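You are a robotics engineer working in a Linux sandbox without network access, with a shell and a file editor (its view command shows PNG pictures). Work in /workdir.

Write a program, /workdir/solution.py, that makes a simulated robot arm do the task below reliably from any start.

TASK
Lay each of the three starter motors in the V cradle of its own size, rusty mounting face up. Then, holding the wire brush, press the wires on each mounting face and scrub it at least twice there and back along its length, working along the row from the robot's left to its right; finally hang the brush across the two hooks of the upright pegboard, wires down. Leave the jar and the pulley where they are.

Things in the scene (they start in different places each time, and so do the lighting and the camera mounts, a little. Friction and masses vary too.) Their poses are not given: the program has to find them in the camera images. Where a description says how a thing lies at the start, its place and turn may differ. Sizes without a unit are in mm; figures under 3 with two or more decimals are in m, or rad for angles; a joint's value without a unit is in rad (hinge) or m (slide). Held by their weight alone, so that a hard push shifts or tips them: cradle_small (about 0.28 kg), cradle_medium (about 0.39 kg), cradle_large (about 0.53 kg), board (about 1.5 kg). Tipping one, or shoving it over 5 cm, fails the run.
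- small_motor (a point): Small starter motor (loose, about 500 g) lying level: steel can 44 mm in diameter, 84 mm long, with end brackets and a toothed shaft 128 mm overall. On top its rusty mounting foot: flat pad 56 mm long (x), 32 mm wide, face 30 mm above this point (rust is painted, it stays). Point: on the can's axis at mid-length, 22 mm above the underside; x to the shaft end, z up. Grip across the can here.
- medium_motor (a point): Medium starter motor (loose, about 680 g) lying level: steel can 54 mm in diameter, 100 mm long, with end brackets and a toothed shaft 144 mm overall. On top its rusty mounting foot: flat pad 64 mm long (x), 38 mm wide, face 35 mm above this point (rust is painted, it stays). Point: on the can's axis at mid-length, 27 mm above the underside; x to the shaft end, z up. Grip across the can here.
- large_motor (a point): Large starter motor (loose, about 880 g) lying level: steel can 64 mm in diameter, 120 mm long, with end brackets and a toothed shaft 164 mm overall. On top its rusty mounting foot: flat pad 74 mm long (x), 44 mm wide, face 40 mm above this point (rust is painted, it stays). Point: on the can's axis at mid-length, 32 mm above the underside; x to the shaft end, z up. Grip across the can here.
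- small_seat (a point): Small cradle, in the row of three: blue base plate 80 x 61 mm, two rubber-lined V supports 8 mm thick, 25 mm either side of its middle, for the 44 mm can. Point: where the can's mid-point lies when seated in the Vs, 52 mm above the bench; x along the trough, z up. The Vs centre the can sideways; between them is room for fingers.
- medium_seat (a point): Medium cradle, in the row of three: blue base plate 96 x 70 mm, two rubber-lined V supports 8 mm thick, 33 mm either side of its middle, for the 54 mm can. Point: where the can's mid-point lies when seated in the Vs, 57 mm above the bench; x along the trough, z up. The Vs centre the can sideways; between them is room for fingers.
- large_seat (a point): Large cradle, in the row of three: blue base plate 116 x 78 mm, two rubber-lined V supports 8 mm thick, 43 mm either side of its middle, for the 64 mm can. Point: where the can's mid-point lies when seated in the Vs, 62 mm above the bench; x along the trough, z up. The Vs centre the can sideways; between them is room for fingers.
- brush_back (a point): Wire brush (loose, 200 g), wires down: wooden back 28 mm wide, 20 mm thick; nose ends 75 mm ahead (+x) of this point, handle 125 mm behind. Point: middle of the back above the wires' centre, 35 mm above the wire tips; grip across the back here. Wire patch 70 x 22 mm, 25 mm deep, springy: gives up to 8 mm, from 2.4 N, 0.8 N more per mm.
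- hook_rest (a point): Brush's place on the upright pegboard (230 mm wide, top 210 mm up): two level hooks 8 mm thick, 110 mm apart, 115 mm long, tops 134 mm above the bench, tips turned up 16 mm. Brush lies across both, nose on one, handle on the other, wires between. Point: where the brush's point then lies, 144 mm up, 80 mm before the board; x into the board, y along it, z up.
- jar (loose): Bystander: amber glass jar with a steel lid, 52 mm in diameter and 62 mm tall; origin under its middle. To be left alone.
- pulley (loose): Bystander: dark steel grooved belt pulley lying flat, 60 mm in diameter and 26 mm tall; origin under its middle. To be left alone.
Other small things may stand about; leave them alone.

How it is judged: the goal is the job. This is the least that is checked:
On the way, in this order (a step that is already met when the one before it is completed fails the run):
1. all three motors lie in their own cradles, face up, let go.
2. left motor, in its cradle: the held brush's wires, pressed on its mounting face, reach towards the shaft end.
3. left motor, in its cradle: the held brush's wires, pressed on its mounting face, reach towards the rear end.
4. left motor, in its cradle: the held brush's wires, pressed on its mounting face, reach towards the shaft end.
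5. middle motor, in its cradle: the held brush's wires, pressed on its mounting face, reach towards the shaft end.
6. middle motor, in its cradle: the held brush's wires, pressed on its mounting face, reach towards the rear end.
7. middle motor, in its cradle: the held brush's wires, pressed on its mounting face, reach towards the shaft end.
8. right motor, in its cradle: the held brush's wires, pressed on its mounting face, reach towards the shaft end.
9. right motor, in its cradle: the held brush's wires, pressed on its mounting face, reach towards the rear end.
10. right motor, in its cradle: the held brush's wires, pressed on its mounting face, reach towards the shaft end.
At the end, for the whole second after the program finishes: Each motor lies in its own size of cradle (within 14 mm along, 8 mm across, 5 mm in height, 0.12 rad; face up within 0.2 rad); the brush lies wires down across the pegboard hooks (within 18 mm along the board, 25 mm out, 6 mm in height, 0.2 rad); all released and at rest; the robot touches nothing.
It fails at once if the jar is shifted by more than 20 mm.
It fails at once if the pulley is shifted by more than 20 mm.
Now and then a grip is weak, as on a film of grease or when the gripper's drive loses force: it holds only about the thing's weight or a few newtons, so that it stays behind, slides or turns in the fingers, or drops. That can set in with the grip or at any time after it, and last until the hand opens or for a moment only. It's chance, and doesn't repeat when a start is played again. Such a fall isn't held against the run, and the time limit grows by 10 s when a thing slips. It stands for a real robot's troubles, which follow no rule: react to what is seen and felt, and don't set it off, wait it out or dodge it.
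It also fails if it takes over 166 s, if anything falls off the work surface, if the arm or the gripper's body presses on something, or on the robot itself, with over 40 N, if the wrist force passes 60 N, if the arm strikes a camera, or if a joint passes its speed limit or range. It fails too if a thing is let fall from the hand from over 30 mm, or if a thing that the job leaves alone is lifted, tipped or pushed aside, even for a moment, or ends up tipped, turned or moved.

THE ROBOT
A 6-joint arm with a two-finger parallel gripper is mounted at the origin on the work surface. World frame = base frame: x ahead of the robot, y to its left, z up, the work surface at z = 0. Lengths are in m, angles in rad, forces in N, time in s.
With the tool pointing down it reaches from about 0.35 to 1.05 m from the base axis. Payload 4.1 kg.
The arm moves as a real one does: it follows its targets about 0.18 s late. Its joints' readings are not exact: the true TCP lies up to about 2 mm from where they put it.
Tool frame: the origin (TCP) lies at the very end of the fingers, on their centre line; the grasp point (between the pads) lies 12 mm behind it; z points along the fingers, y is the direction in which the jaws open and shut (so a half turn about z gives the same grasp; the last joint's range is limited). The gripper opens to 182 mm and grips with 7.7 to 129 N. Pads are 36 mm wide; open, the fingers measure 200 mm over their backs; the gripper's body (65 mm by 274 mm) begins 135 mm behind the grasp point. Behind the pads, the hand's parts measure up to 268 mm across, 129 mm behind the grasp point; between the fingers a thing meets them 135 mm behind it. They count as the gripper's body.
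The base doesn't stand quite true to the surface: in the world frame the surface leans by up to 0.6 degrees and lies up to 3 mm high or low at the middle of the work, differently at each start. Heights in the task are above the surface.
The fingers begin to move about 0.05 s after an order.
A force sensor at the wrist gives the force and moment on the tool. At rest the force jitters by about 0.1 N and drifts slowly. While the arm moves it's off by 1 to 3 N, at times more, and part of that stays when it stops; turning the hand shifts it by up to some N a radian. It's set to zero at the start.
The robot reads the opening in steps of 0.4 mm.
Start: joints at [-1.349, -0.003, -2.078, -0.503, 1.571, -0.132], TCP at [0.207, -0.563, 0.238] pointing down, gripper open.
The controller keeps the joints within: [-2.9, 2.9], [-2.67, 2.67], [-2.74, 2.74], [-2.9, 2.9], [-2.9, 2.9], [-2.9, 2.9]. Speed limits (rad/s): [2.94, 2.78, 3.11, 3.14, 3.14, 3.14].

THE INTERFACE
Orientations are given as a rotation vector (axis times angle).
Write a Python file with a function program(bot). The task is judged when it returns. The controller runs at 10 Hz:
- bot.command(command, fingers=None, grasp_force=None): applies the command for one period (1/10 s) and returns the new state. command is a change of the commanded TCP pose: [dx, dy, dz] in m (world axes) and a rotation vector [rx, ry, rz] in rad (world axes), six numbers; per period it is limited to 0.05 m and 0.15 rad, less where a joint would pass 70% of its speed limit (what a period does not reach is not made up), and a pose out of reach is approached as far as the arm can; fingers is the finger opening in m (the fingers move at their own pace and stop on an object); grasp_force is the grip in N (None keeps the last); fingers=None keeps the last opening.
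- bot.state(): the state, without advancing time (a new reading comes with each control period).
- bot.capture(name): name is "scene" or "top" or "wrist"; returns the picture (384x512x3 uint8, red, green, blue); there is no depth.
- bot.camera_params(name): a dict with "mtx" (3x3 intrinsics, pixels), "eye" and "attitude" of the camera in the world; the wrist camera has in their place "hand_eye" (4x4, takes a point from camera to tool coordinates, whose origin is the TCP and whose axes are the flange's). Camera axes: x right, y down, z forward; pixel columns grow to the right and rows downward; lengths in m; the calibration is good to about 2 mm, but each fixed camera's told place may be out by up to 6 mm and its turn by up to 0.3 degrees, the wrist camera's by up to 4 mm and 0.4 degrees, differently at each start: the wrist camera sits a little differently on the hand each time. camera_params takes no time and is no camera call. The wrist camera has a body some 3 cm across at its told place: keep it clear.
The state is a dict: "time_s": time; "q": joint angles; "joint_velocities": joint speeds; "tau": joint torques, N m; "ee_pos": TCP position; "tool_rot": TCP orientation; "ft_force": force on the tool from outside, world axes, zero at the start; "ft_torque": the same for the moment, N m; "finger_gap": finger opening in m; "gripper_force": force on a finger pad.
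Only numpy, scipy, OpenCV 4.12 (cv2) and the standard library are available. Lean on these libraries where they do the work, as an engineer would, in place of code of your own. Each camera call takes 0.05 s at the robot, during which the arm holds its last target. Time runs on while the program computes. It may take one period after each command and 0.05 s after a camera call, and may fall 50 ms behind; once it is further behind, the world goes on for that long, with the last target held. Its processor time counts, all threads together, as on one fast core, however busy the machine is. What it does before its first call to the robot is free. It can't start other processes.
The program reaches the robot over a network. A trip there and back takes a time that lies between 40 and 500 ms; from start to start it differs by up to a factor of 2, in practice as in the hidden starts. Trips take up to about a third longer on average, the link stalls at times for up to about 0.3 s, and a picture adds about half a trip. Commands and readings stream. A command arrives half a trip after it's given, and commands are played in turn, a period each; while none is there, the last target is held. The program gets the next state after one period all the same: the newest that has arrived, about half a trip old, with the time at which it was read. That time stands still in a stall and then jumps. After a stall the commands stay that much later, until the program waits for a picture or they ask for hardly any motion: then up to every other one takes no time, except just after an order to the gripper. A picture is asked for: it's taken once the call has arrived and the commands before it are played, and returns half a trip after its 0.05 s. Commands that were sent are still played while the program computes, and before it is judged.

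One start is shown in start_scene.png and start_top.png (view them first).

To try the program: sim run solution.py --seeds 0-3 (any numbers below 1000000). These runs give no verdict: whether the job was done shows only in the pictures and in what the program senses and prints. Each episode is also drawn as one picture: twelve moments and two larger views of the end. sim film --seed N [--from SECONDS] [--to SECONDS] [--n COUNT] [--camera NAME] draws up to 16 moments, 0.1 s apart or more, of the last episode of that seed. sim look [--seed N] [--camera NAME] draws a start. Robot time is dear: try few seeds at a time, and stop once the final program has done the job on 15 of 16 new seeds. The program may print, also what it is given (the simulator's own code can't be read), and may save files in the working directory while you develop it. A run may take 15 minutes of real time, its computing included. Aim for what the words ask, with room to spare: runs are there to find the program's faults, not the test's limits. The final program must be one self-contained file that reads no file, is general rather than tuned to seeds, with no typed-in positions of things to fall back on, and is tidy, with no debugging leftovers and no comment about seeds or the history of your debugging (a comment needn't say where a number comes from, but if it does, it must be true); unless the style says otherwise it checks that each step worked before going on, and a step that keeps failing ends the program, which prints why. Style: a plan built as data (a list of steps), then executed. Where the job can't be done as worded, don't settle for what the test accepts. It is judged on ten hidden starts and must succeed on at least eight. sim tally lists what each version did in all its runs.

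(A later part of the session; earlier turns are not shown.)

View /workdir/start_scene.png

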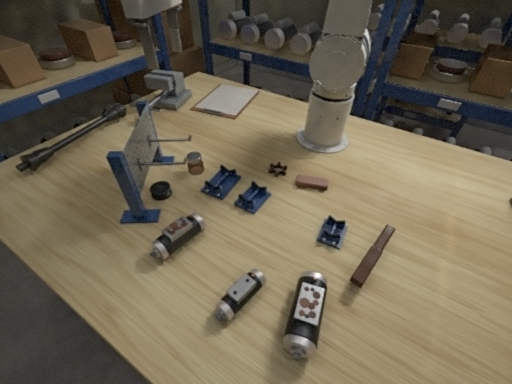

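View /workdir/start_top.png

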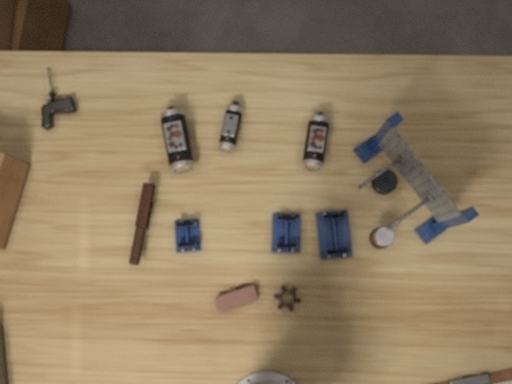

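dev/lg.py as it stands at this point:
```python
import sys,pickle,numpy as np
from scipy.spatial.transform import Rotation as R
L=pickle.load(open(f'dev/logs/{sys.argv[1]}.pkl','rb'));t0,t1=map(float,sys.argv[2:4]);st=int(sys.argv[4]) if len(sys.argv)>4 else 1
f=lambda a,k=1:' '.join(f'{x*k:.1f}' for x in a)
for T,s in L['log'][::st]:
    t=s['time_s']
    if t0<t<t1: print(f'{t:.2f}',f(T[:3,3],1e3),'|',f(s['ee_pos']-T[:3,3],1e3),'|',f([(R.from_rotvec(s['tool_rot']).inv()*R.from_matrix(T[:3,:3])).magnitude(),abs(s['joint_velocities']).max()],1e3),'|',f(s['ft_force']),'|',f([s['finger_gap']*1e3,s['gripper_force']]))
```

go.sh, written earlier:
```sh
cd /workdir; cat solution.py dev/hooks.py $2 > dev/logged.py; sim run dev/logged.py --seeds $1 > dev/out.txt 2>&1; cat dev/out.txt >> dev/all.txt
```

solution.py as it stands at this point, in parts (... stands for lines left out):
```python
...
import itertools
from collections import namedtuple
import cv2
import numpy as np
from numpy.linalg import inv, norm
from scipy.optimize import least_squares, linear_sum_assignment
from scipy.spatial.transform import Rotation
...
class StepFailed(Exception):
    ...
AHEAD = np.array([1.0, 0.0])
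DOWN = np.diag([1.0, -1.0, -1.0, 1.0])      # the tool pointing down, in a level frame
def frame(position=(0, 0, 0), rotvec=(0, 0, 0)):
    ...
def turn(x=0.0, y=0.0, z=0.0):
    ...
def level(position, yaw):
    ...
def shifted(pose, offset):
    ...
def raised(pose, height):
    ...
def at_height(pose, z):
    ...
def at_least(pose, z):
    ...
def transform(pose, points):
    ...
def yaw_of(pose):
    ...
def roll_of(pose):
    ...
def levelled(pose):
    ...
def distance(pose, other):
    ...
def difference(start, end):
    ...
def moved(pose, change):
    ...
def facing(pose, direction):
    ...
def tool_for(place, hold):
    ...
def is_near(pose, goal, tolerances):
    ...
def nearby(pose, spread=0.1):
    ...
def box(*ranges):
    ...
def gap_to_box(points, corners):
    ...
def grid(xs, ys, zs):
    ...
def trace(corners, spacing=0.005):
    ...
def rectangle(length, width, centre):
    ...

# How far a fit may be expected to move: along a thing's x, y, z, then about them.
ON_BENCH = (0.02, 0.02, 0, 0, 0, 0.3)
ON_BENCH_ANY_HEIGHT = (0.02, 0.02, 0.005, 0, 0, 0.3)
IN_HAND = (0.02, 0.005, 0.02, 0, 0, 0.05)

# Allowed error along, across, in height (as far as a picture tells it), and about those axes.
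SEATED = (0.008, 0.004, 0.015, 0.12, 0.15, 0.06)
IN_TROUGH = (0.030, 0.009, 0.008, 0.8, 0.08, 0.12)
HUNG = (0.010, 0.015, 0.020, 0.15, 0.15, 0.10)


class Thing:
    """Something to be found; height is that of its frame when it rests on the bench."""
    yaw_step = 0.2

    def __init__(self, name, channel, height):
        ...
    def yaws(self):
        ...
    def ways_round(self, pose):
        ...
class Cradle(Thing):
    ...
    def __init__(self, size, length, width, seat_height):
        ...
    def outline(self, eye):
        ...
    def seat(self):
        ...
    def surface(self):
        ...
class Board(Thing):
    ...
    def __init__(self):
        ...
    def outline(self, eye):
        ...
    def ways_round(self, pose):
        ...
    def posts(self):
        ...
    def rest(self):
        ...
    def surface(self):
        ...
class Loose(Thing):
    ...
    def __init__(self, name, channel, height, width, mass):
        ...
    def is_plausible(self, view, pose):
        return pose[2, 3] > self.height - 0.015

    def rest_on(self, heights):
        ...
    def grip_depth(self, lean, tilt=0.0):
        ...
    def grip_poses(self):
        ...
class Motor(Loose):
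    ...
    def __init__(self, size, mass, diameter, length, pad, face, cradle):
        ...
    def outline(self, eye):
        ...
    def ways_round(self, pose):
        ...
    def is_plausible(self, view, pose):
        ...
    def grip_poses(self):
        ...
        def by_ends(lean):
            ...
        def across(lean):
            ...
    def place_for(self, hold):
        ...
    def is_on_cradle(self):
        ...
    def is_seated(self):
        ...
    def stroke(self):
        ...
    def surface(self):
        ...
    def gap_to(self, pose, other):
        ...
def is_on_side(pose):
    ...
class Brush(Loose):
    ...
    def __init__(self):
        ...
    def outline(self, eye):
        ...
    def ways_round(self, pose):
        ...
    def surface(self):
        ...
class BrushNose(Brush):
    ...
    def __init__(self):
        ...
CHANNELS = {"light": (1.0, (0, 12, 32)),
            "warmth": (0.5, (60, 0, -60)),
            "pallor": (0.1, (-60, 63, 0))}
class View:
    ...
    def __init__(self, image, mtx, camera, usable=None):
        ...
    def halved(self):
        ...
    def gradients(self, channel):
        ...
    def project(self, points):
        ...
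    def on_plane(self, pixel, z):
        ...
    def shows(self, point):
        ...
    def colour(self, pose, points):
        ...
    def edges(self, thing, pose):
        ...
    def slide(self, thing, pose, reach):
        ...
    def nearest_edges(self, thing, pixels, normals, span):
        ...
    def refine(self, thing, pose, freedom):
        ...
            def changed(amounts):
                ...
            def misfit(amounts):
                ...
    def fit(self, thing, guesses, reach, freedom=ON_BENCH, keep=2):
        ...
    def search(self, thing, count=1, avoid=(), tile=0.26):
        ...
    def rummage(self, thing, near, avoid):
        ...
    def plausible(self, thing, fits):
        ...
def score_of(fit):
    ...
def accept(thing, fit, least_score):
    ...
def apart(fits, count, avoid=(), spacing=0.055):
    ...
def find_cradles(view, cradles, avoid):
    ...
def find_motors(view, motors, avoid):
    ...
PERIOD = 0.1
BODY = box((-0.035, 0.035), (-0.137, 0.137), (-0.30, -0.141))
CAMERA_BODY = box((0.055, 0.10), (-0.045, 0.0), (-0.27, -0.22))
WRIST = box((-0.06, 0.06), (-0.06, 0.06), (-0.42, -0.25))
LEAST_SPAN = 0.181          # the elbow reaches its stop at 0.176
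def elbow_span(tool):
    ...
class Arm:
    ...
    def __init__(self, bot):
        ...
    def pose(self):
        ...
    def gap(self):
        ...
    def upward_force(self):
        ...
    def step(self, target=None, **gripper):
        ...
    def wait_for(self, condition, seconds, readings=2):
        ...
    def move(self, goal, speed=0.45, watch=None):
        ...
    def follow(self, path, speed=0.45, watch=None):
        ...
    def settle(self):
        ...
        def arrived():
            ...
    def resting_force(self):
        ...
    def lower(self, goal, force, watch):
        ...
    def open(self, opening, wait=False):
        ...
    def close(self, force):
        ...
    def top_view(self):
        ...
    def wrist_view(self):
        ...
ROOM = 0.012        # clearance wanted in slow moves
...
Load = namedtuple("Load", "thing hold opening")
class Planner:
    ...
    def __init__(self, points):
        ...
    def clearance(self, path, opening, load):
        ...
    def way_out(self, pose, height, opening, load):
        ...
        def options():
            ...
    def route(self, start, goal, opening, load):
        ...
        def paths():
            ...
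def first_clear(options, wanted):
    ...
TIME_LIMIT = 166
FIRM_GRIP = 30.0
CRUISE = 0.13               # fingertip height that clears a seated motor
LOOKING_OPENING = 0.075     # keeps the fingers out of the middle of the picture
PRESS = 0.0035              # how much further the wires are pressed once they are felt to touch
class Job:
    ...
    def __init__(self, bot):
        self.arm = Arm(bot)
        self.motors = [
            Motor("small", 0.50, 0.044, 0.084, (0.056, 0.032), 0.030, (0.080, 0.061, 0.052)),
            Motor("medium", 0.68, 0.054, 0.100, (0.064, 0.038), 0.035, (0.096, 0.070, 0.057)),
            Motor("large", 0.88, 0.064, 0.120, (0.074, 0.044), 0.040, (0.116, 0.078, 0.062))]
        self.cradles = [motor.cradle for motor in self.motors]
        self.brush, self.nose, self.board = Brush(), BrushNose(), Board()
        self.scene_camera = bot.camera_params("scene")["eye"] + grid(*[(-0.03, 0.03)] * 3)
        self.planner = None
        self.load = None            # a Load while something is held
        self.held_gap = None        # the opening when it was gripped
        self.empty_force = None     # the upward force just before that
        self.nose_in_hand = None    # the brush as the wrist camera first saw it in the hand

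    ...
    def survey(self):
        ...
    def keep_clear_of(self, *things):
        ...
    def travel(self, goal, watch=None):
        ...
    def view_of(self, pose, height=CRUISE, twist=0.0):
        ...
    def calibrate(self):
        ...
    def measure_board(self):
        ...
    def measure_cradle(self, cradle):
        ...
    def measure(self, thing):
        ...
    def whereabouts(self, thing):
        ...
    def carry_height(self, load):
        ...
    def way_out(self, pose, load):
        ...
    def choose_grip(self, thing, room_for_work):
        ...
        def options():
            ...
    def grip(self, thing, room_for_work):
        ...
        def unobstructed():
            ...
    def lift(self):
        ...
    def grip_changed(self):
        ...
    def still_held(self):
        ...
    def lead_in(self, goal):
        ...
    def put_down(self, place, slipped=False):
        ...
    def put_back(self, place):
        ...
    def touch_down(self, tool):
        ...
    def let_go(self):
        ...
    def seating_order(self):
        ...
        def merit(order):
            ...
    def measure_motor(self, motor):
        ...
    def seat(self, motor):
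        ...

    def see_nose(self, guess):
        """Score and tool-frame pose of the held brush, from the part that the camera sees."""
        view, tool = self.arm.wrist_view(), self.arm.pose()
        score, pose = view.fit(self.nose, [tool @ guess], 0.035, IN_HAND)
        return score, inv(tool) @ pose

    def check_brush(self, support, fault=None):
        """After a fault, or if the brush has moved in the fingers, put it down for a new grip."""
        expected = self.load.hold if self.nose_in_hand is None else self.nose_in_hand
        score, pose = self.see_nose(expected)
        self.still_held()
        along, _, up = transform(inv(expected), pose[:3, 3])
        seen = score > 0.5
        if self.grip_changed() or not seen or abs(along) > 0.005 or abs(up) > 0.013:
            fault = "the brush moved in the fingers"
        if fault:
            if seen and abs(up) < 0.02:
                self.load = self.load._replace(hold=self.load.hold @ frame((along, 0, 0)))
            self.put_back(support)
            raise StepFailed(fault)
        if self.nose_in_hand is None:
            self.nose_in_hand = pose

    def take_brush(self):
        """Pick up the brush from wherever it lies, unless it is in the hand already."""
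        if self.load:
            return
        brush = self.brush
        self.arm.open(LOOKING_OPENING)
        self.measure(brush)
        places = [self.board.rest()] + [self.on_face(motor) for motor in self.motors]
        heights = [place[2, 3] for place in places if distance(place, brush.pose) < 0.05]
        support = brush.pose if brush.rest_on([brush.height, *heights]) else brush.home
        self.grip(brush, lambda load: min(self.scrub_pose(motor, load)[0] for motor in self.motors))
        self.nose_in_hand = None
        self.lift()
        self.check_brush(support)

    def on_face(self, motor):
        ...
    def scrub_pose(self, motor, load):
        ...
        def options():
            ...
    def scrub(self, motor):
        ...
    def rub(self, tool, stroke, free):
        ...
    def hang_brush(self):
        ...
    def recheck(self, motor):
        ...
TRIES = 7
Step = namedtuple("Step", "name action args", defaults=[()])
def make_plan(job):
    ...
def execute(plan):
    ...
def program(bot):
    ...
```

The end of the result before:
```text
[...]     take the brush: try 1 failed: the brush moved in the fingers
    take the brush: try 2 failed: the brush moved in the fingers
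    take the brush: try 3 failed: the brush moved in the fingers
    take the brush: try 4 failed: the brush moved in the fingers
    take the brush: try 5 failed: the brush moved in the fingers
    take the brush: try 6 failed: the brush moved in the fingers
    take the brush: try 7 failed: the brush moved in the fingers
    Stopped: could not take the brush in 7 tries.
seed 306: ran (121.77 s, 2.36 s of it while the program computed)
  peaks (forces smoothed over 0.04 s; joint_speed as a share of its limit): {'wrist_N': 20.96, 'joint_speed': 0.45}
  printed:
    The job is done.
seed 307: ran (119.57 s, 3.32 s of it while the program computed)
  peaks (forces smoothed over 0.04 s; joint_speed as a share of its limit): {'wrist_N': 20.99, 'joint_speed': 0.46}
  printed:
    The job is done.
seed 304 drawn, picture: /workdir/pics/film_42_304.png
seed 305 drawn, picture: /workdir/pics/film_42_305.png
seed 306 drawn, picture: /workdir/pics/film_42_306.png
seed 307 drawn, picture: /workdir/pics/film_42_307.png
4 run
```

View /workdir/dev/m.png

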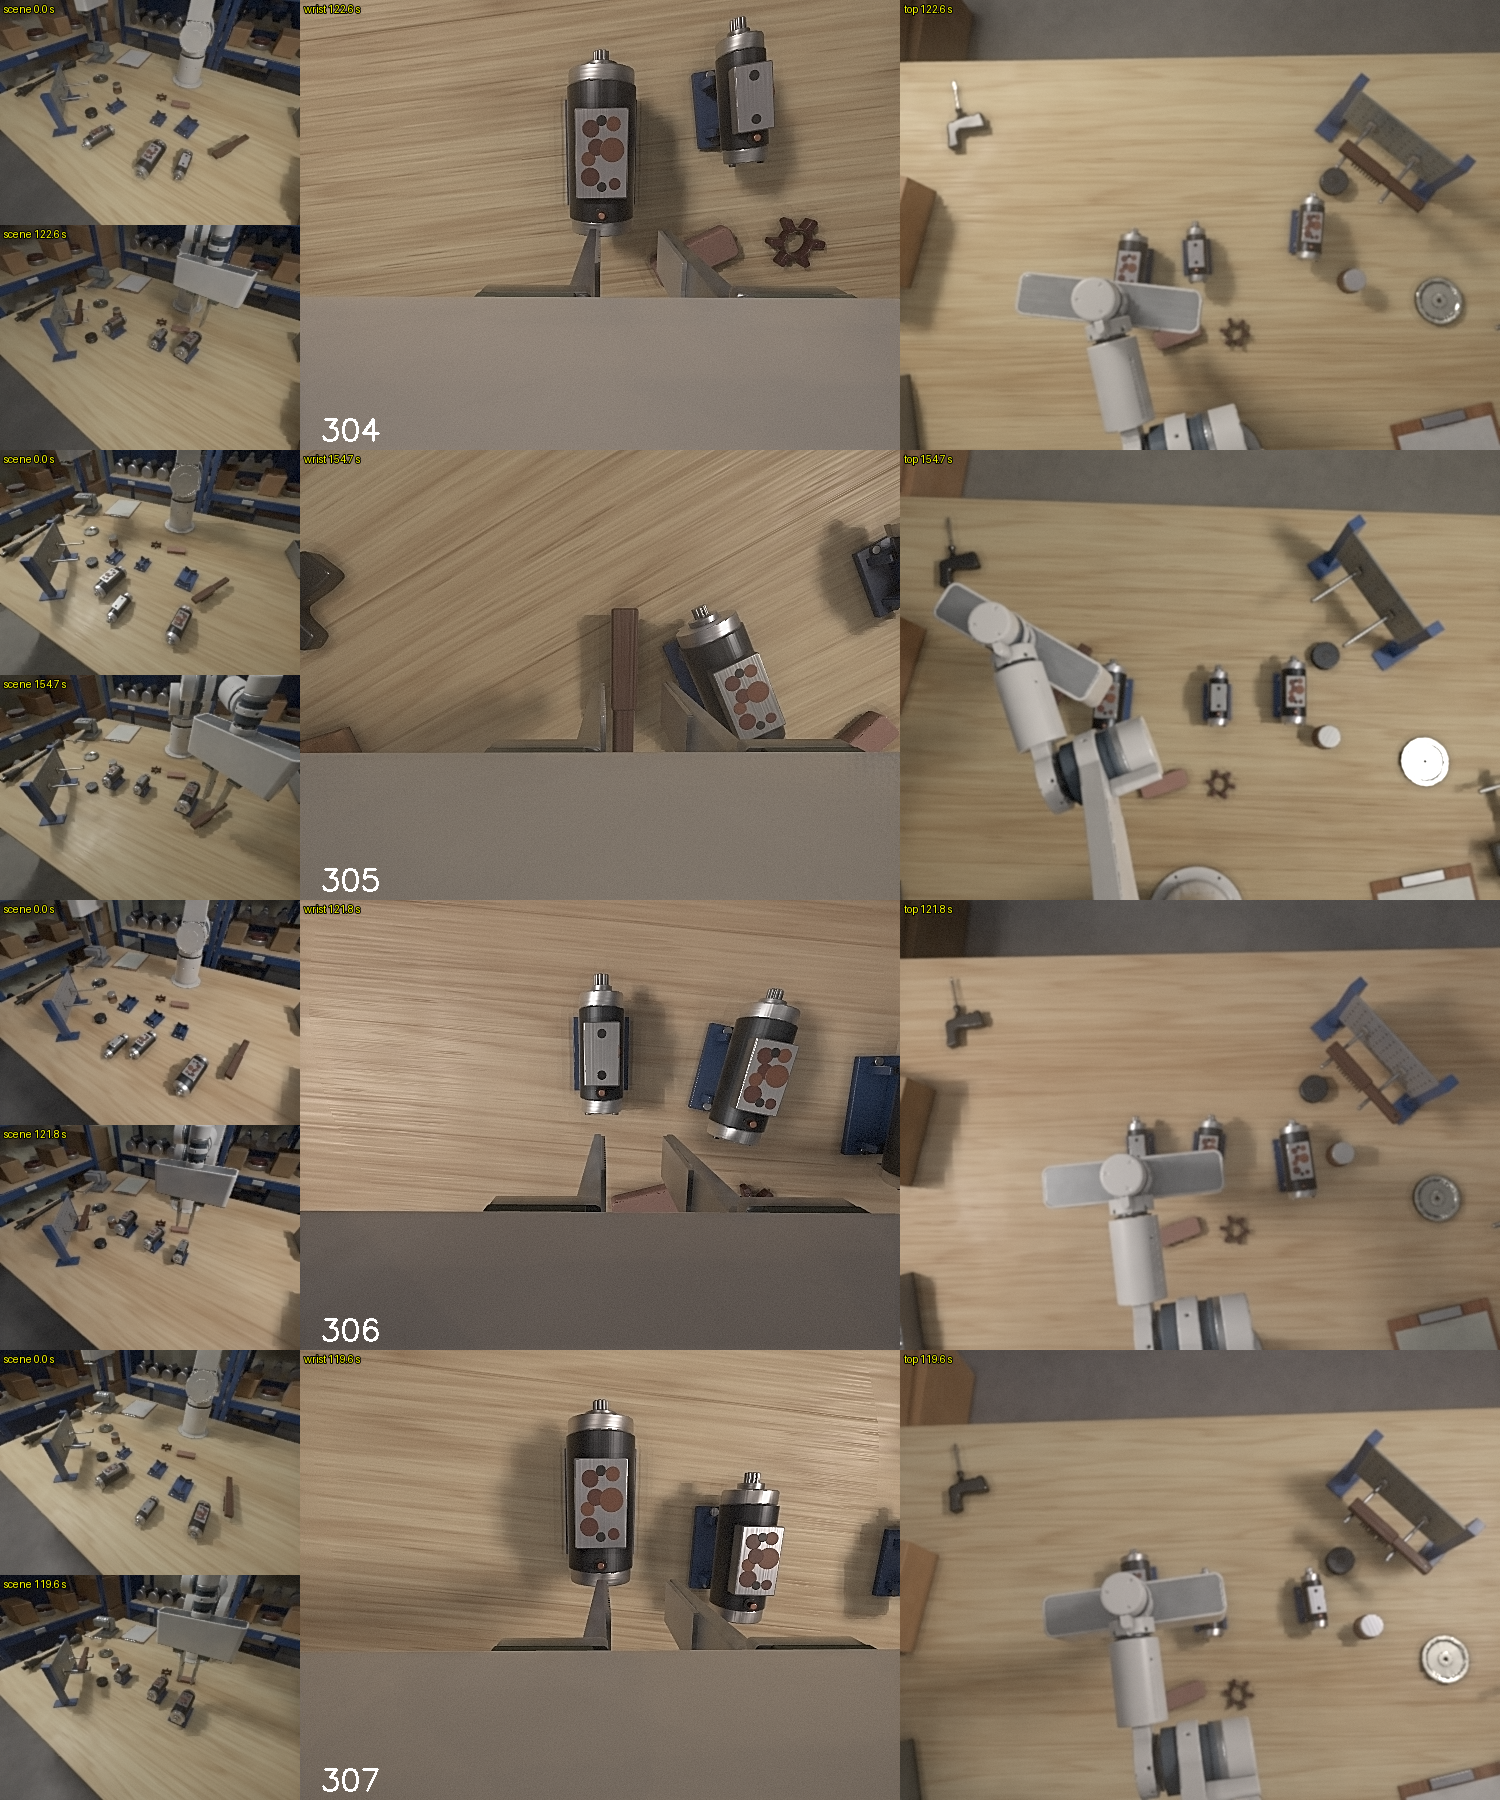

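```bash
cd /workdir && printf '\nTRIES=2\n' > dev/two.py && bash dev/go.sh 305 dev/two.py; grep -vE 'near|: done' dev/out.txt | cut -c1-120
```

```text
seed 305: ran (83.87 s, 2.07 s of it while the program computed)
  peaks (forces smoothed over 0.04 s; joint_speed as a share of its limit): {'wrist_N': 17.59, 'joint_speed': 0.47}
  printed:
     LOG dev/logs/77919.pkl
    6.7   .fit Cradle large cradle 0.75 [433.7 192.3   4. ] rpy [ 0.   0.  -5.6]
    9.1   .fit Cradle large cradle 0.76 [436.2 191.3   4. ] rpy [ 0.   0.  -5.4]
    9.1   .cal [ 0.6 -1.9  0. ]
    12.0   .fit Board pegboard 0.46 [ 677.7 -360.     5.2] rpy [  0.   0. -97.]
    13.8   .fit Cradle small cradle 0.76 [449.3 -33.4   4. ] rpy [   0.     0.  -313.6]
    15.6   .fit Motor small motor 0.84 [699.8   8.3  13.5] rpy [ 0.7  0.1 -6.1]
    25.0   .lower True [ 0.4 -0.7  2.8] [-3.1 -0.2  3.4]
    27.3   .fit Motor small motor 0.72 [449.6 -34.8  43. ] rpy [ 0.9 -0.4  0.4]
    28.6   .fit Cradle medium cradle 0.72 [ 468.4 -192.9    4. ] rpy [   0.     0.  -313.6]
    31.2   .fit Motor medium motor 0.84 [660.9 236.   21.6] rpy [ 1.3  0.1 -8.9]
    41.5   .lower True [ 0.4 -0.5 -0. ] [-1.9  3.3  2.5]
    43.9   .fit Motor medium motor 0.7 [ 470.5 -194.    47.2] rpy [-1.5 -0.2 -0. ]
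    45.5   .fit Motor large motor 0.81 [619.3 -96.5  24.3] rpy [  0.9   0.1 -13.3]
    45.5   .hold 0.033 0.064 [619.  -98.5  19.2] rpy [298.1   0.  -13.3]
    55.2   .lower True [ 0.2 -0.2  2.6] [-4.5 -0.8  3.3]
    57.5   .fit Motor large motor 0.83 [435.9 193.1  59.8] rpy [ 2.8 -0.3 -5.5]
    59.2   .fit Brush brush 0.68 [489.8 290.4  30.6] rpy [  0.   -0.6 -52.5]
    64.8   .nose 0.82 [59.1  0.6  4.9]
    68.7   .lower True [ 0.3 -0.   0.3] [ 0.6 -0.7  1.6]
    69.9 take the brush: try 1 failed: the brush moved in the fingers
    71.2   .fit Brush brush 0.67 [490.7 290.2  29.2] rpy [ -0.    1.8 -52. ]
    77.2   .nose 0.81 [58.8  0.8  5.4]
    81.2   .lower True [ 0.3 -0.4 -0.2] [-0.5  0.1  1.6]
    82.5 take the brush: try 2 failed: the brush moved in the fingers
    82.5 Stopped: could not take the brush in 2 tries.
seed 305 drawn, picture: /workdir/pics/film_43_305.png
1 run
```

```bash
cd /workdir && cat > dev/nose.py <<'E'
import pickle,glob,cv2,numpy as np,sys
sys.path.insert(0,'.')
import solution as S
ims=[]
for n,ts in (('77919',[64.8]),('4723',[69.8,93.5]),('57279',[66.1])):
    L=pickle.load(open(f'dev/logs/{n}.pkl','rb'))
    for t in ts:
        i=min(range(len(L['views'])),key=lambda i:abs(L['views'][i][0]-t));v=L['views'][i]
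        f=[f for f in L['fits'] if f[0]==i][-1];c=f[3].mean(0).astype(int)-(30,30)
        V=S.View(*v[1:]);off,mix=S.CHANNELS['pallor'];val=np.log(off+V.colours)@np.float32(mix)
        col=[]
        for src in (v[1][:,:,::-1],cv2.cvtColor(np.uint8(np.clip(val*5+180,0,255)),8)):
            im=cv2.resize(src[c[1]:c[1]+70,c[0]:c[0]+60],None,fx=6,fy=6,interpolation=0)
            for p in f[3]: cv2.circle(im,np.int32((p-c+.5)*6),1,(0,255,0),-1)
            col.append(im)
        ims.append(np.vstack(col))
cv2.imwrite('dev/m.png',np.hstack(ims))
E
python3 dev/nose.py
```

View /workdir/dev/m.png

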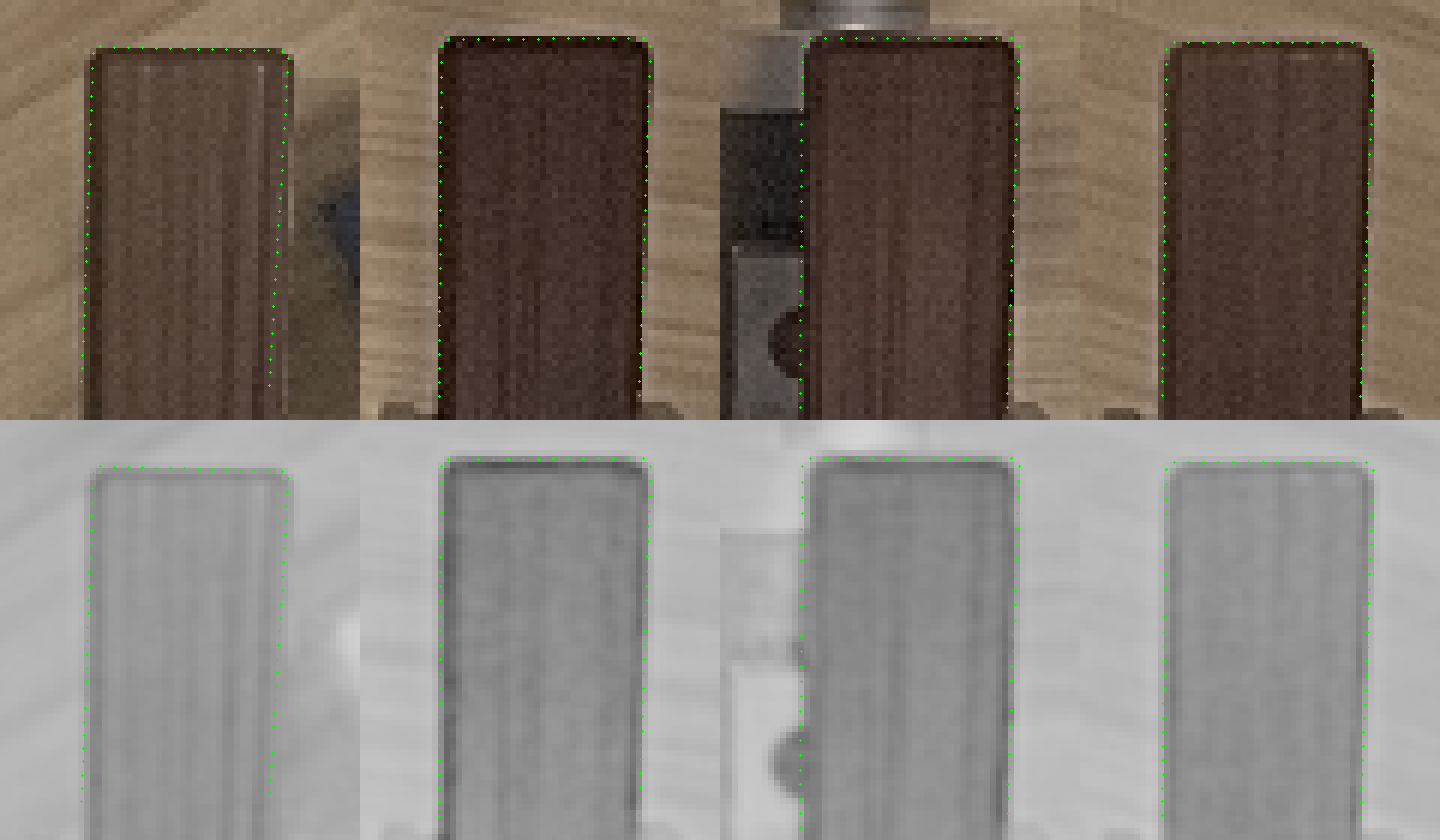

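```bash
cd /workdir && python3 - <<'E'
import re,numpy as np
np.set_printoptions(precision=2,suppress=True,linewidth=160)
M=[];B=[];last=None;S={}
for l in open('dev/all.txt'):
    m=re.search(r'\.fit (\w+) (\D+) ([\d.]+) \[(.*?)\]',l)
    if m:
        last=m
        if m[1] in('Board','Cradle'): S.setdefault(m[1],[]).append(float(m[3]))
    m=re.search(r'\.near (\w+) \[(.*?)\]',l)
    if m:
        e=np.array(m[2].split(),float)
        if len(e)==6 and abs(e[:2]).max()<12 and abs(e[3])<30:
            (B if last[1]=='Brush' else M).append(np.r_[e,float(last[3])])
for n,a in(('motor',M),('brush',B)):
    a=np.unique(a,axis=0);print(n,len(a));print(np.percentile(a,[0,5,50,95,100],axis=0))
for k,v in S.items(): print(k,np.percentile(v,[0,5,50,100]))
E
grep -h 'fit Brush' dev/all.txt | tr -d '[]' | awk '{printf "%s/%s ",$5,$8}'
```

```text
motor 92
[[ -4.5   -6.7   -9.8  -23.9   -2.4  -21.8    0.45]
 [ -2.3   -2.84  -7.5   -4.43  -1.15  -1.53   0.53]
 [ -0.3   -0.15  -0.6    0.65   0.15  -0.1    0.76]
 [  4.68   2.     3.45   5.14   1.7    1.09   0.83]
 [  7.2    6.6    5.9   24.2    2.8    1.9    0.85]]
brush 10
[[-1.7  -2.8  -7.1  -0.1  -2.5  -0.8   0.75]
 [-1.52 -2.75 -6.65 -0.1  -2.1  -0.67  0.76]
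 [ 0.1  -2.25 -4.2   0.   -0.5  -0.15  0.83]
 [ 0.71 -1.31  1.27  0.    2.49  0.35  0.89]
 [ 0.8  -0.9   4.2   0.    2.9   0.4   0.89]]
Cradle [0.32 0.46 0.72 0.96]
Board [0.37 0.37 0.46 0.53]
0.91/35.2 0.9/35.7 0.89/35.3 0.9/35.6 0.88/35.4 0.91/35. 0.82/138.8 0.87/32.8 0.8/139.9 0.89/32.6 0.75/148.2 0.92/25.6 0.83/140.4 0.92/29.9 0.78/141.7 0.89/33.5 0.89/138.3 0.91/33.3 0.61/-19.1 0.56/32.4 0.44/104.2 0.44/119.3 0.6/-21.5 0.9/29.4 0.83/137.9 0.97/32.7 0.8/122.1 0.92/30.7 0.75/134.1 0.86/139.7 0.89/33.1 0.85/141.2 0.9/32.1 0.74/134.5 0.88/136.9 0.68/30.6 0.67/29.2
```

```bash
cd /workdir && awk '/LOG/{lg=$NF} /^seed/{sd=$2} /fit Motor/{l=$0;s=$6} /near True/{if(s<0.66&&l!=p){print sd,lg,l;p=l}} /fit Cradle/{if($6<0.5)print sd,lg,$0}' dev/all.txt
```

```text
46: dev/logs/20510.pkl     7.8   .fit Cradle small cradle 0.46 [406.7 159.4   4. ] rpy [   0.     0.  -312.8]
4: dev/logs/57279.pkl     68.7   .fit Cradle medium cradle 0.32 [488.    0.9   4. ] rpy [ 0.   0.  -4.3]
4: dev/logs/57279.pkl     69.2   .fit Cradle medium cradle 0.32 [485.6   0.9   4. ] rpy [ 0.   0.  -4.9]
4: dev/logs/57279.pkl     75.4   .fit Cradle medium cradle 0.41 [487.5   0.7   4. ] rpy [ 0.   0.  -5.5]
2: dev/logs/22046.pkl     87.5   .fit Cradle medium cradle 0.45 [446.7 -54.7   4. ] rpy [  0.    0.  -32.8]
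2: dev/logs/22046.pkl     98.2   .fit Motor medium motor 0.52 [449.9 -49.7  53.9] rpy [ -1.3   0.1 -32.9]
4: dev/logs/22046.pkl     46.5   .fit Motor small motor 0.6 [437.4 125.7  55.1] rpy [  4.3   1.1 -12.8]
6: dev/logs/97689.pkl     28.7   .fit Cradle small cradle 0.45 [ 447.3 -181.9    4. ] rpy [  0.    0.  311.6]
6: dev/logs/97689.pkl     49.6   .fit Cradle small cradle 0.4 [ 448.8 -181.9    4. ] rpy [   0.     0.  -311.2]
6: dev/logs/97689.pkl     49.6   .fit Motor small motor 0.49 [ 451.3 -174.1   53.2] rpy [67.4  0.6 -0.4]
```

```bash
cd /workdir && cp solution.py dev/v_300_307.py && python3 - <<'E'
s=open('solution.py').read()
def rep(a,b):
    global s
    assert s.count(a)==1,(a,s.count(a))
    s=s.replace(a,b)
a=s.index('    def check_brush(');b=s.index('    def take_brush(')
s=s[:a]+'''    def check_brush(self, support, fault=None):
        """After a fault, or if the brush has moved in the fingers, put it down for a new grip.

        If the new grip looks just as wrong as the old one, it is the picture that misleads.
        """
        hold = self.load.hold
        score, pose = self.see_nose(hold)
        self.still_held()
        along, _, up = transform(inv(hold), pose[:3, 3])
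        is_level = score > 0.5 and -0.025 < up < 0.018      # told by its width, so only roughly
        as_before = self.odd_nose is not None and is_near(pose, self.odd_nose, SAME_LOOK)
        if self.grip_changed():
            fault = "the grip on the brush gave way"
        elif not (is_level and abs(along) < 0.007) and not as_before:
            fault, self.odd_nose = "the brush moved in the fingers", pose
        if fault:
            if is_level:
                self.load = self.load._replace(hold=hold @ frame((along, 0, 0)))
            self.put_back(support)
            raise StepFailed(fault)
        self.odd_nose = None

'''+s[b:]
rep('''        self.nose_in_hand = None    # the brush as the wrist camera first saw it in the hand
''','''        self.odd_nose = None        # how the brush looked in the grip that was just given up
''')
rep('''        self.nose_in_hand = None
''','')
rep('''SEATED = (0.008, 0.004, 0.015, 0.12, 0.15, 0.06)''','''SEATED = (0.008, 0.004, 0.020, 0.12, 0.15, 0.06)''')
rep('''IN_TROUGH = (0.030, 0.009, 0.008, 0.8, 0.08, 0.12)''','''IN_TROUGH = (0.030, 0.009, 0.011, 0.8, 0.08, 0.12)''')
rep('''HUNG = (0.010, 0.015, 0.020, 0.15, 0.15, 0.10)
''','''HUNG = (0.010, 0.015, 0.025, 0.15, 0.15, 0.10)
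SAME_LOOK = (0.003, 0.003, 0.008, 0.1, 0.1, 0.1)
''')
rep('''        return pose[2, 3] > self.height - 0.015''','''        return pose[2, 3] > self.height - 0.018''')
open('solution.py','w').write(s)
E
awk 'length>100{print FILENAME": "FNR}' solution.py; grep -n nose_in_hand solution.py; sim run solution.py --seeds 305 2>&1 | grep -v ': done$'
```

```text
seed 305: ran (125.78 s, 2.37 s of it while the program computed)
  peaks (forces smoothed over 0.04 s; joint_speed as a share of its limit): {'wrist_N': 26.03, 'joint_speed': 0.47}
  printed:
    seat the medium motor: try 1 failed: the medium motor did not come up with the hand
    The job is done.
seed 305 drawn, picture: /workdir/pics/film_44_305.png
1 run
```

```bash
cd /workdir && python3 dev/lg.py 77919 31.8 36.2; python3 - <<'E'
import pickle,glob,numpy as np
for f in sorted(glob.glob('dev/logs/*.pkl')):
    L=pickle.load(open(f,'rb'))['log']
    z=np.array([T[2,3] for T,s in L]);F=np.array([s['ft_force'][2] for _,s in L]);g=np.array([s['finger_gap'] for _,s in L]);gf=np.array([s['gripper_force'] for _,s in L]);t=np.array([s['time_s'] for _,s in L])
    out=[]
    for i in np.nonzero((gf[1:]>24)&(gf[:-1]<=24))[0]+1:
        w={44:.5,54:.68,64:.88}.get(int(round(g[i]*500)*2))
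        if not w: continue
        j=i
        while j<len(z)-1 and z[j+1]<z[i]+.0101 and j<i+30: j+=1
        out.append(f"{t[i]:.0f}s {w}: {-np.median(F[j-2:j+1])/w/9.81:.2f} gf {gf[i:j+1].min():.0f} dg {(g[j]-g[i+1])*1e3:.1f}")
    print(f[9:],' | '.join(out))
E
sim film --seed 305 --from 33 --to 38.5 --n 12 --camera wrist
```

```text
31.83 654.9 235.1 130.0 | -42.6 -6.1 1.2 | 19.8 455.6 | -0.1 0.5 0.3 | 65.0 0.0
31.93 660.9 236.1 130.0 | -30.7 -2.8 0.8 | 20.2 450.0 | 0.2 -0.1 0.6 | 65.0 0.0
32.03 660.9 236.1 130.0 | -15.2 0.9 0.5 | 19.1 334.5 | 1.5 0.7 -0.1 | 65.0 0.0
32.13 660.9 236.1 130.0 | -6.0 4.1 0.1 | 14.8 151.4 | 1.1 1.6 -0.0 | 65.0 0.0
32.23 660.9 236.1 130.0 | -2.6 3.1 0.0 | 9.8 40.6 | 0.8 0.6 0.2 | 65.0 0.0
32.33 660.9 236.1 130.0 | -1.5 1.4 0.3 | 5.7 25.8 | 0.0 0.4 0.0 | 65.0 0.0
32.42 660.9 236.1 130.0 | -0.9 0.3 0.4 | 3.4 17.4 | 0.0 0.4 -0.2 | 65.0 0.0
32.53 660.9 236.1 130.0 | -0.3 -0.4 0.7 | 2.2 9.5 | -0.1 0.3 0.2 | 65.0 0.0
32.63 660.9 236.1 130.0 | -0.0 -0.6 0.9 | 2.0 4.3 | 0.3 0.5 0.0 | 65.0 0.0
32.73 660.9 236.1 126.8 | 0.1 -0.6 4.3 | 2.0 3.2 | 0.0 0.6 0.1 | 65.0 0.0
32.83 660.9 236.1 117.9 | 0.1 -0.6 13.0 | 1.8 15.8 | 0.0 0.7 0.6 | 65.0 0.0
32.93 660.9 236.1 104.9 | -0.5 -0.7 23.4 | 2.0 78.1 | -0.6 0.3 -0.2 | 65.0 0.0
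33.03 660.9 236.1 89.2 | 3.0 0.2 35.3 | 4.9 246.1 | 0.7 0.6 1.3 | 65.0 0.0
33.13 660.9 236.1 72.0 | 5.1 0.6 42.8 | 9.2 313.8 | 1.0 0.7 1.6 | 65.0 0.0
33.23 660.9 236.1 54.8 | 3.2 0.2 43.5 | 5.1 347.6 | 0.0 0.2 0.8 | 65.0 0.0
33.33 660.9 236.1 39.1 | 2.6 0.1 42.2 | 3.3 379.6 | -0.5 0.2 -0.1 | 65.0 0.0
33.43 660.9 236.1 26.1 | 2.5 0.0 38.2 | 2.6 374.6 | -0.1 0.6 -0.0 | 65.0 0.0
33.53 660.9 236.1 17.2 | 2.2 -0.0 30.5 | 1.7 331.7 | 0.2 0.5 -0.3 | 65.0 0.0
33.63 660.9 236.1 14.0 | 1.7 -0.1 19.4 | 0.8 276.4 | 0.1 0.4 -0.5 | 65.0 0.0
33.73 660.9 236.1 14.0 | 0.9 -0.3 8.5 | 0.9 176.1 | -0.3 0.6 -0.2 | 65.0 0.0
33.83 660.9 236.1 14.0 | 0.1 -0.5 2.5 | 1.3 85.8 | 0.3 0.7 -0.4 | 65.0 0.0
33.93 660.9 236.1 14.0 | 0.3 -0.5 1.3 | 0.8 33.7 | 0.4 1.0 -0.1 | 65.0 0.0
34.03 660.9 236.1 14.0 | 0.7 -0.4 1.6 | 2.4 12.6 | 0.2 0.7 0.2 | 65.0 0.0
34.13 660.9 236.1 14.0 | 0.7 -0.4 1.6 | 2.6 4.3 | 0.1 0.9 0.3 | 65.0 0.0
34.23 660.9 236.1 14.0 | 0.6 -0.4 1.5 | 2.5 125.8 | 0.9 -1.5 -0.0 | 54.8 1.8
34.33 660.9 236.1 14.0 | 0.5 -0.3 1.5 | 2.5 1.8 | 0.8 0.7 1.4 | 53.7 30.0
34.43 660.9 236.1 14.0 | 0.5 -0.3 1.5 | 2.5 3.3 | 0.9 0.6 1.2 | 53.7 30.0
34.53 660.9 236.1 16.6 | 0.5 -0.3 -1.2 | 2.4 8.6 | 1.1 1.0 3.3 | 53.7 30.0
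34.63 660.9 236.1 21.4 | 0.4 -0.3 -6.2 | 2.0 1.5 | 1.1 2.1 2.3 | 53.7 30.0
34.73 660.9 236.1 24.0 | 0.4 -0.3 -8.8 | 2.0 3.3 | 1.4 2.1 1.4 | 53.7 30.0
34.83 660.9 236.1 24.0 | -0.4 -0.5 -7.6 | 0.4 105.7 | 0.5 1.6 -3.4 | 53.7 30.0
34.93 660.9 236.1 24.0 | -0.7 -0.6 -4.0 | 0.8 74.6 | -0.9 0.7 -5.2 | 53.7 30.0
35.03 660.9 236.1 24.0 | -0.4 -0.5 -1.1 | 0.7 33.4 | -0.1 0.5 -4.6 | 53.7 30.0
35.13 660.9 236.1 24.0 | -0.4 -0.5 -0.3 | 0.7 10.5 | -0.1 0.5 -5.0 | 53.7 30.0
35.23 660.9 236.1 24.0 | -0.6 -0.5 -0.2 | 0.3 8.3 | 0.1 0.7 -5.2 | 53.7 30.0
35.33 660.9 236.1 24.0 | -0.7 -0.5 -0.1 | 0.2 4.4 | 0.1 0.6 -5.5 | 53.7 30.0
35.43 660.9 236.1 28.7 | -0.7 -0.5 -4.7 | 0.2 2.3 | 0.2 0.8 -5.2 | 53.7 30.0
35.52 660.9 236.1 40.8 | -0.7 -0.5 -16.6 | 0.2 10.5 | 0.5 0.7 -5.4 | 53.7 30.0
35.63 660.9 236.1 57.3 | -1.3 -0.7 -32.2 | 1.7 88.5 | 0.5 0.8 -6.5 | 53.7 30.0
35.73 660.9 236.1 75.2 | -2.6 -1.0 -45.2 | 4.8 208.9 | 0.2 0.9 -6.9 | 53.7 30.0
35.83 660.9 236.1 91.7 | -4.3 -1.4 -51.0 | 7.4 311.2 | 0.3 0.3 -6.1 | 53.7 30.0
35.93 660.9 236.1 103.8 | -4.8 -1.5 -47.4 | 7.3 364.1 | -0.4 0.4 -5.7 | 53.7 30.0
36.03 660.9 236.1 108.5 | -3.8 -1.3 -34.2 | 4.6 366.9 | 0.2 0.6 -5.4 | 53.7 30.0
36.13 659.2 231.3 108.6 | -1.3 3.7 -18.1 | 2.3 295.8 | -0.4 0.2 -5.3 | 53.7 30.0
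14684.pkl 19s 0.5: 0.91 gf 30 dg 0.0 | 36s 0.68: 0.95 gf 30 dg 0.0 | 49s 0.88: 1.06 gf 30 dg 0.0
20510.pkl 17s 0.5: 1.00 gf 30 dg 0.0 | 33s 0.68: 0.46 gf 30 dg 0.0 | 44s 0.68: 1.05 gf 30 dg 0.0 | 61s 0.88: 1.01 gf 30 dg 0.0
22046.pkl 17s 0.5: 0.92 gf 30 dg 0.0 | 54s 0.68: 0.89 gf 30 dg 0.0 | 71s 0.88: 0.82 gf 30 dg 0.0
29425.pkl 21s 0.5: 0.78 gf 29 dg 0.0 | 36s 0.68: 1.11 gf 30 dg 0.0 | 49s 0.88: 0.81 gf 30 dg 0.0
29650.pkl 16s 0.5: 0.95 gf 30 dg 0.0
3038.pkl 18s 0.5: -0.18 gf 0 dg 10.6 | 26s 0.5: 0.84 gf 30 dg 0.0 | 42s 0.88: 0.95 gf 30 dg 0.0 | 56s 0.68: 0.69 gf 30 dg 0.0
39324.pkl 19s 0.5: 0.85 gf 30 dg 0.0 | 69s 0.5: 0.92 gf 30 dg 0.0 | 81s 0.68: 1.04 gf 30 dg 0.0 | 97s 0.88: 0.95 gf 30 dg 0.0
39595.pkl 18s 0.5: 0.80 gf 30 dg 0.0 | 33s 0.68: 0.88 gf 30 dg 0.0 | 48s 0.88: 1.10 gf 30 dg 0.0
41379.pkl 19s 0.5: 0.85 gf 30 dg 0.0 | 34s 0.68: 1.03 gf 30 dg 0.0 | 47s 0.88: 0.91 gf 30 dg 0.0
42244.pkl 19s 0.5: 0.94 gf 30 dg 0.0 | 33s 0.68: 1.06 gf 30 dg 0.0 | 47s 0.88: 1.05 gf 30 dg 0.0
4723.pkl 17s 0.5: 0.99 gf 30 dg 0.0 | 34s 0.68: 0.82 gf 30 dg 0.0 | 51s 0.88: 1.09 gf 30 dg 0.0
57279.pkl 18s 0.68: 0.99 gf 30 dg 0.0 | 32s 0.88: 1.04 gf 30 dg 0.0 | 48s 0.5: 1.09 gf 30 dg 0.0
77919.pkl 19s 0.5: 1.09 gf 30 dg 0.0 | 34s 0.68: 0.78 gf 30 dg 0.0 | 49s 0.88: 0.90 gf 30 dg 0.0
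97689.pkl 19s 0.5: 1.03 gf 30 dg 0.0
picture: /workdir/pics/part_2_305.png
```

View /workdir/pics/part_2_305.png

```bash
cd /workdir && python3 dev/lg.py 20510 33.3 35.6; echo; python3 dev/lg.py 3038 55.8 57.2; echo;  python3 dev/lg.py 77919 38.5 40.5 3
```

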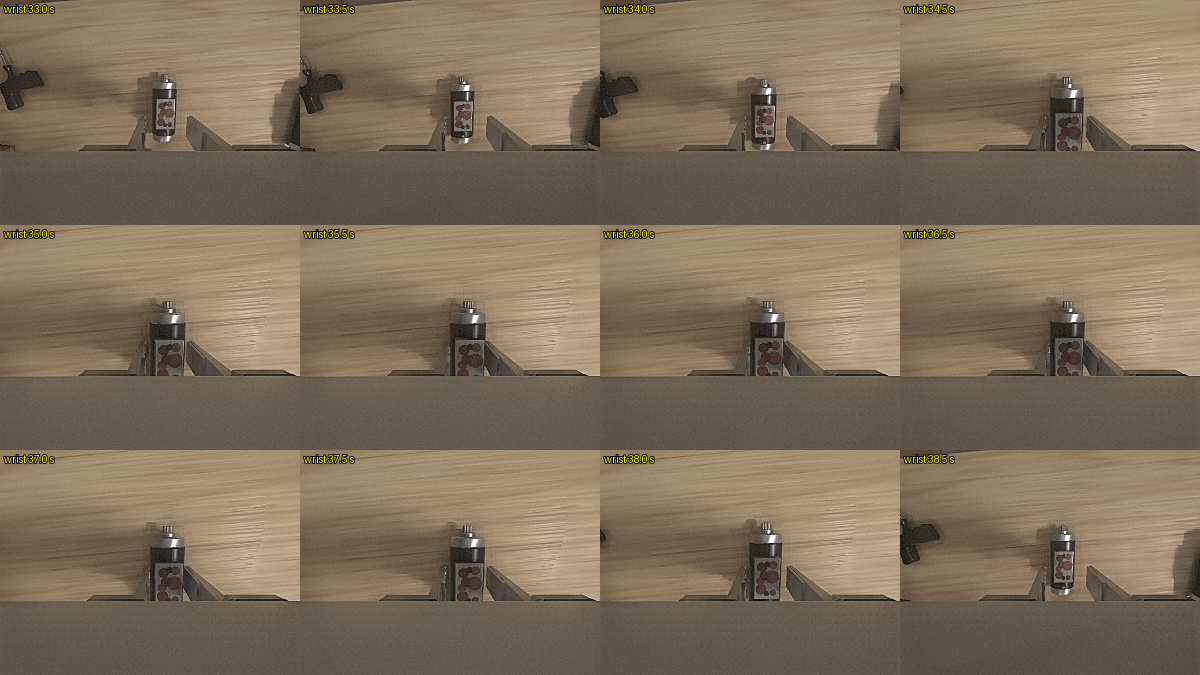

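```text
33.33 679.7 184.7 24.0 | 0.4 -0.4 -8.8 | 2.2 3.4 | -0.6 2.2 2.2 | 53.7 30.0
33.42 679.7 184.7 24.0 | 0.2 -0.5 -8.4 | 1.6 72.9 | 0.1 2.3 -2.8 | 53.7 30.0
33.51 679.7 184.7 24.0 | -0.8 -0.6 -6.4 | 1.6 86.9 | -0.7 1.8 -3.4 | 53.7 30.0
33.62 679.7 184.7 24.0 | -0.5 -0.6 -2.2 | 1.1 55.0 | -1.1 1.0 -2.8 | 53.7 30.0
33.72 679.7 184.7 24.0 | -0.3 -0.6 -0.4 | 1.4 19.1 | -1.0 0.4 -3.1 | 53.7 30.0
33.83 679.7 184.7 24.0 | -0.4 -0.6 -0.0 | 1.2 4.8 | -0.1 1.8 -3.4 | 53.7 30.0
33.92 679.7 184.7 24.0 | -0.5 -0.6 -0.0 | 1.1 3.8 | 0.4 1.5 -2.9 | 53.7 30.0
34.02 679.7 184.7 28.1 | -0.6 -0.6 -4.1 | 1.0 2.6 | 0.1 1.8 -3.4 | 53.7 30.0
34.12 679.7 184.7 38.8 | -0.7 -0.6 -14.8 | 1.0 17.3 | 0.1 1.8 -3.2 | 53.7 30.0
34.23 679.7 184.7 54.0 | -1.4 -0.7 -28.9 | 2.1 86.1 | -0.3 2.4 -4.1 | 53.7 30.0
34.32 679.7 184.7 71.5 | -2.5 -0.9 -42.2 | 4.4 173.1 | -0.6 3.4 -1.1 | 53.3 29.9
34.42 679.7 184.7 88.9 | -2.3 -0.8 -48.2 | 2.2 282.2 | -1.1 3.0 22.1 | 47.4 31.9
34.52 679.7 184.7 104.1 | -2.5 -1.0 -46.9 | 2.8 392.6 | -1.3 3.0 -4.2 | 38.0 30.0
34.62 679.7 184.7 114.9 | -3.7 -1.3 -42.5 | 5.0 373.7 | -0.9 -0.4 -1.2 | 14.6 0.0
34.73 679.7 184.7 118.9 | -3.2 -1.2 -29.8 | 3.6 342.6 | -1.2 1.7 0.5 | 1.8 0.0
34.83 679.7 184.7 121.8 | -2.5 -1.1 -17.9 | 1.8 262.2 | -1.4 0.7 1.2 | 0.4 0.0
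34.92 679.7 184.7 127.1 | -1.3 -0.9 -13.0 | 2.0 155.2 | -0.6 0.5 1.0 | 0.4 0.0
35.02 679.7 184.7 130.0 | -0.7 -0.8 -10.9 | 1.8 113.9 | -0.8 1.2 0.4 | 0.4 0.0
35.12 679.7 184.7 130.0 | -1.1 -0.9 -8.0 | 2.0 109.7 | -1.0 0.8 -0.3 | 0.4 0.0
35.23 674.8 184.4 133.9 | 4.2 -0.4 -7.4 | 2.6 70.7 | -1.2 0.8 0.1 | 3.3 0.0
35.33 662.2 183.5 143.9 | 17.5 0.6 -14.2 | 4.8 36.2 | -0.3 1.0 0.3 | 23.7 0.0
35.42 644.9 182.2 157.6 | 34.5 1.7 -24.4 | 8.0 113.2 | -1.0 1.2 -2.4 | 48.2 0.0
35.52 626.1 180.9 172.4 | 50.6 2.6 -31.6 | 12.3 294.1 | 1.1 1.6 0.4 | 63.9 0.0

55.89 616.1 260.8 14.0 | 0.6 -0.5 1.5 | 2.8 6.9 | -0.8 0.2 2.8 | 53.7 30.0
55.98 616.1 260.8 16.6 | 0.7 -0.5 -1.1 | 3.1 4.7 | -4.3 -0.8 9.8 | 53.7 30.0
56.09 616.1 260.8 21.4 | 0.7 -0.5 -6.0 | 3.2 2.5 | -4.6 -0.7 10.6 | 53.7 30.0
56.18 616.1 260.8 24.0 | 0.7 -0.5 -8.5 | 3.2 5.2 | -4.5 -0.8 10.7 | 53.7 30.0
56.29 616.1 260.8 24.0 | 0.5 -0.6 -8.3 | 2.7 73.2 | 0.9 0.4 -4.1 | 53.7 30.0
56.38 616.1 260.8 24.0 | -0.8 -0.9 -6.7 | 2.3 95.4 | -0.1 0.0 -5.7 | 53.7 30.0
56.49 616.1 260.8 24.0 | -0.5 -0.8 -2.5 | 1.5 61.1 | 0.0 0.3 -4.0 | 53.7 30.0
56.58 616.1 260.8 24.0 | -0.3 -0.8 -0.6 | 1.8 25.8 | 0.1 0.3 -4.7 | 53.7 30.0
56.68 616.1 260.8 24.0 | -0.4 -0.8 -0.2 | 1.6 11.2 | 0.3 0.4 -4.6 | 53.7 30.0
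56.79 616.1 260.8 24.0 | -0.6 -0.9 -0.2 | 1.5 4.8 | 0.3 0.2 -4.9 | 53.7 30.0
56.89 616.1 260.8 24.0 | -0.7 -0.9 -0.1 | 1.5 2.3 | 0.2 0.2 -4.6 | 53.7 30.0
56.99 616.1 260.8 27.9 | -0.7 -0.9 -3.9 | 1.5 4.3 | 0.2 0.2 -4.8 | 53.7 30.0
57.09 616.1 260.8 38.5 | -0.7 -0.9 -14.4 | 1.5 15.9 | 0.3 0.1 -4.9 | 53.7 30.0
57.19 616.1 260.8 53.7 | -1.3 -1.1 -28.8 | 2.3 78.8 | 0.4 0.3 -5.4 | 53.7 30.0

38.53 469.0 -192.9 111.5 | 0.7 -0.6 5.4 | 2.8 5.5 | 0.2 0.4 -5.3 | 53.7 30.0
38.83 469.0 -192.9 75.5 | 2.4 -1.7 38.0 | 10.9 281.1 | -0.1 0.9 -3.6 | 53.7 30.0
39.13 469.0 -192.9 61.5 | 0.5 -0.6 15.8 | 3.1 381.2 | 0.1 0.7 -5.2 | 53.7 30.0
39.43 469.0 -192.9 61.5 | 0.1 -0.3 1.4 | 1.4 33.7 | 0.6 0.9 -5.4 | 53.7 12.7
39.73 469.0 -192.9 61.5 | 0.7 -0.7 1.7 | 3.5 12.0 | 0.4 0.9 -5.2 | 53.7 12.7
40.03 469.0 -192.9 53.4 | 1.0 -0.9 8.4 | 3.8 85.8 | 0.3 0.6 -4.4 | 53.7 12.7
40.33 468.9 -192.8 50.0 | -0.3 -0.1 3.6 | 0.7 65.5 | -0.3 0.4 -5.4 | 53.7 12.7
```

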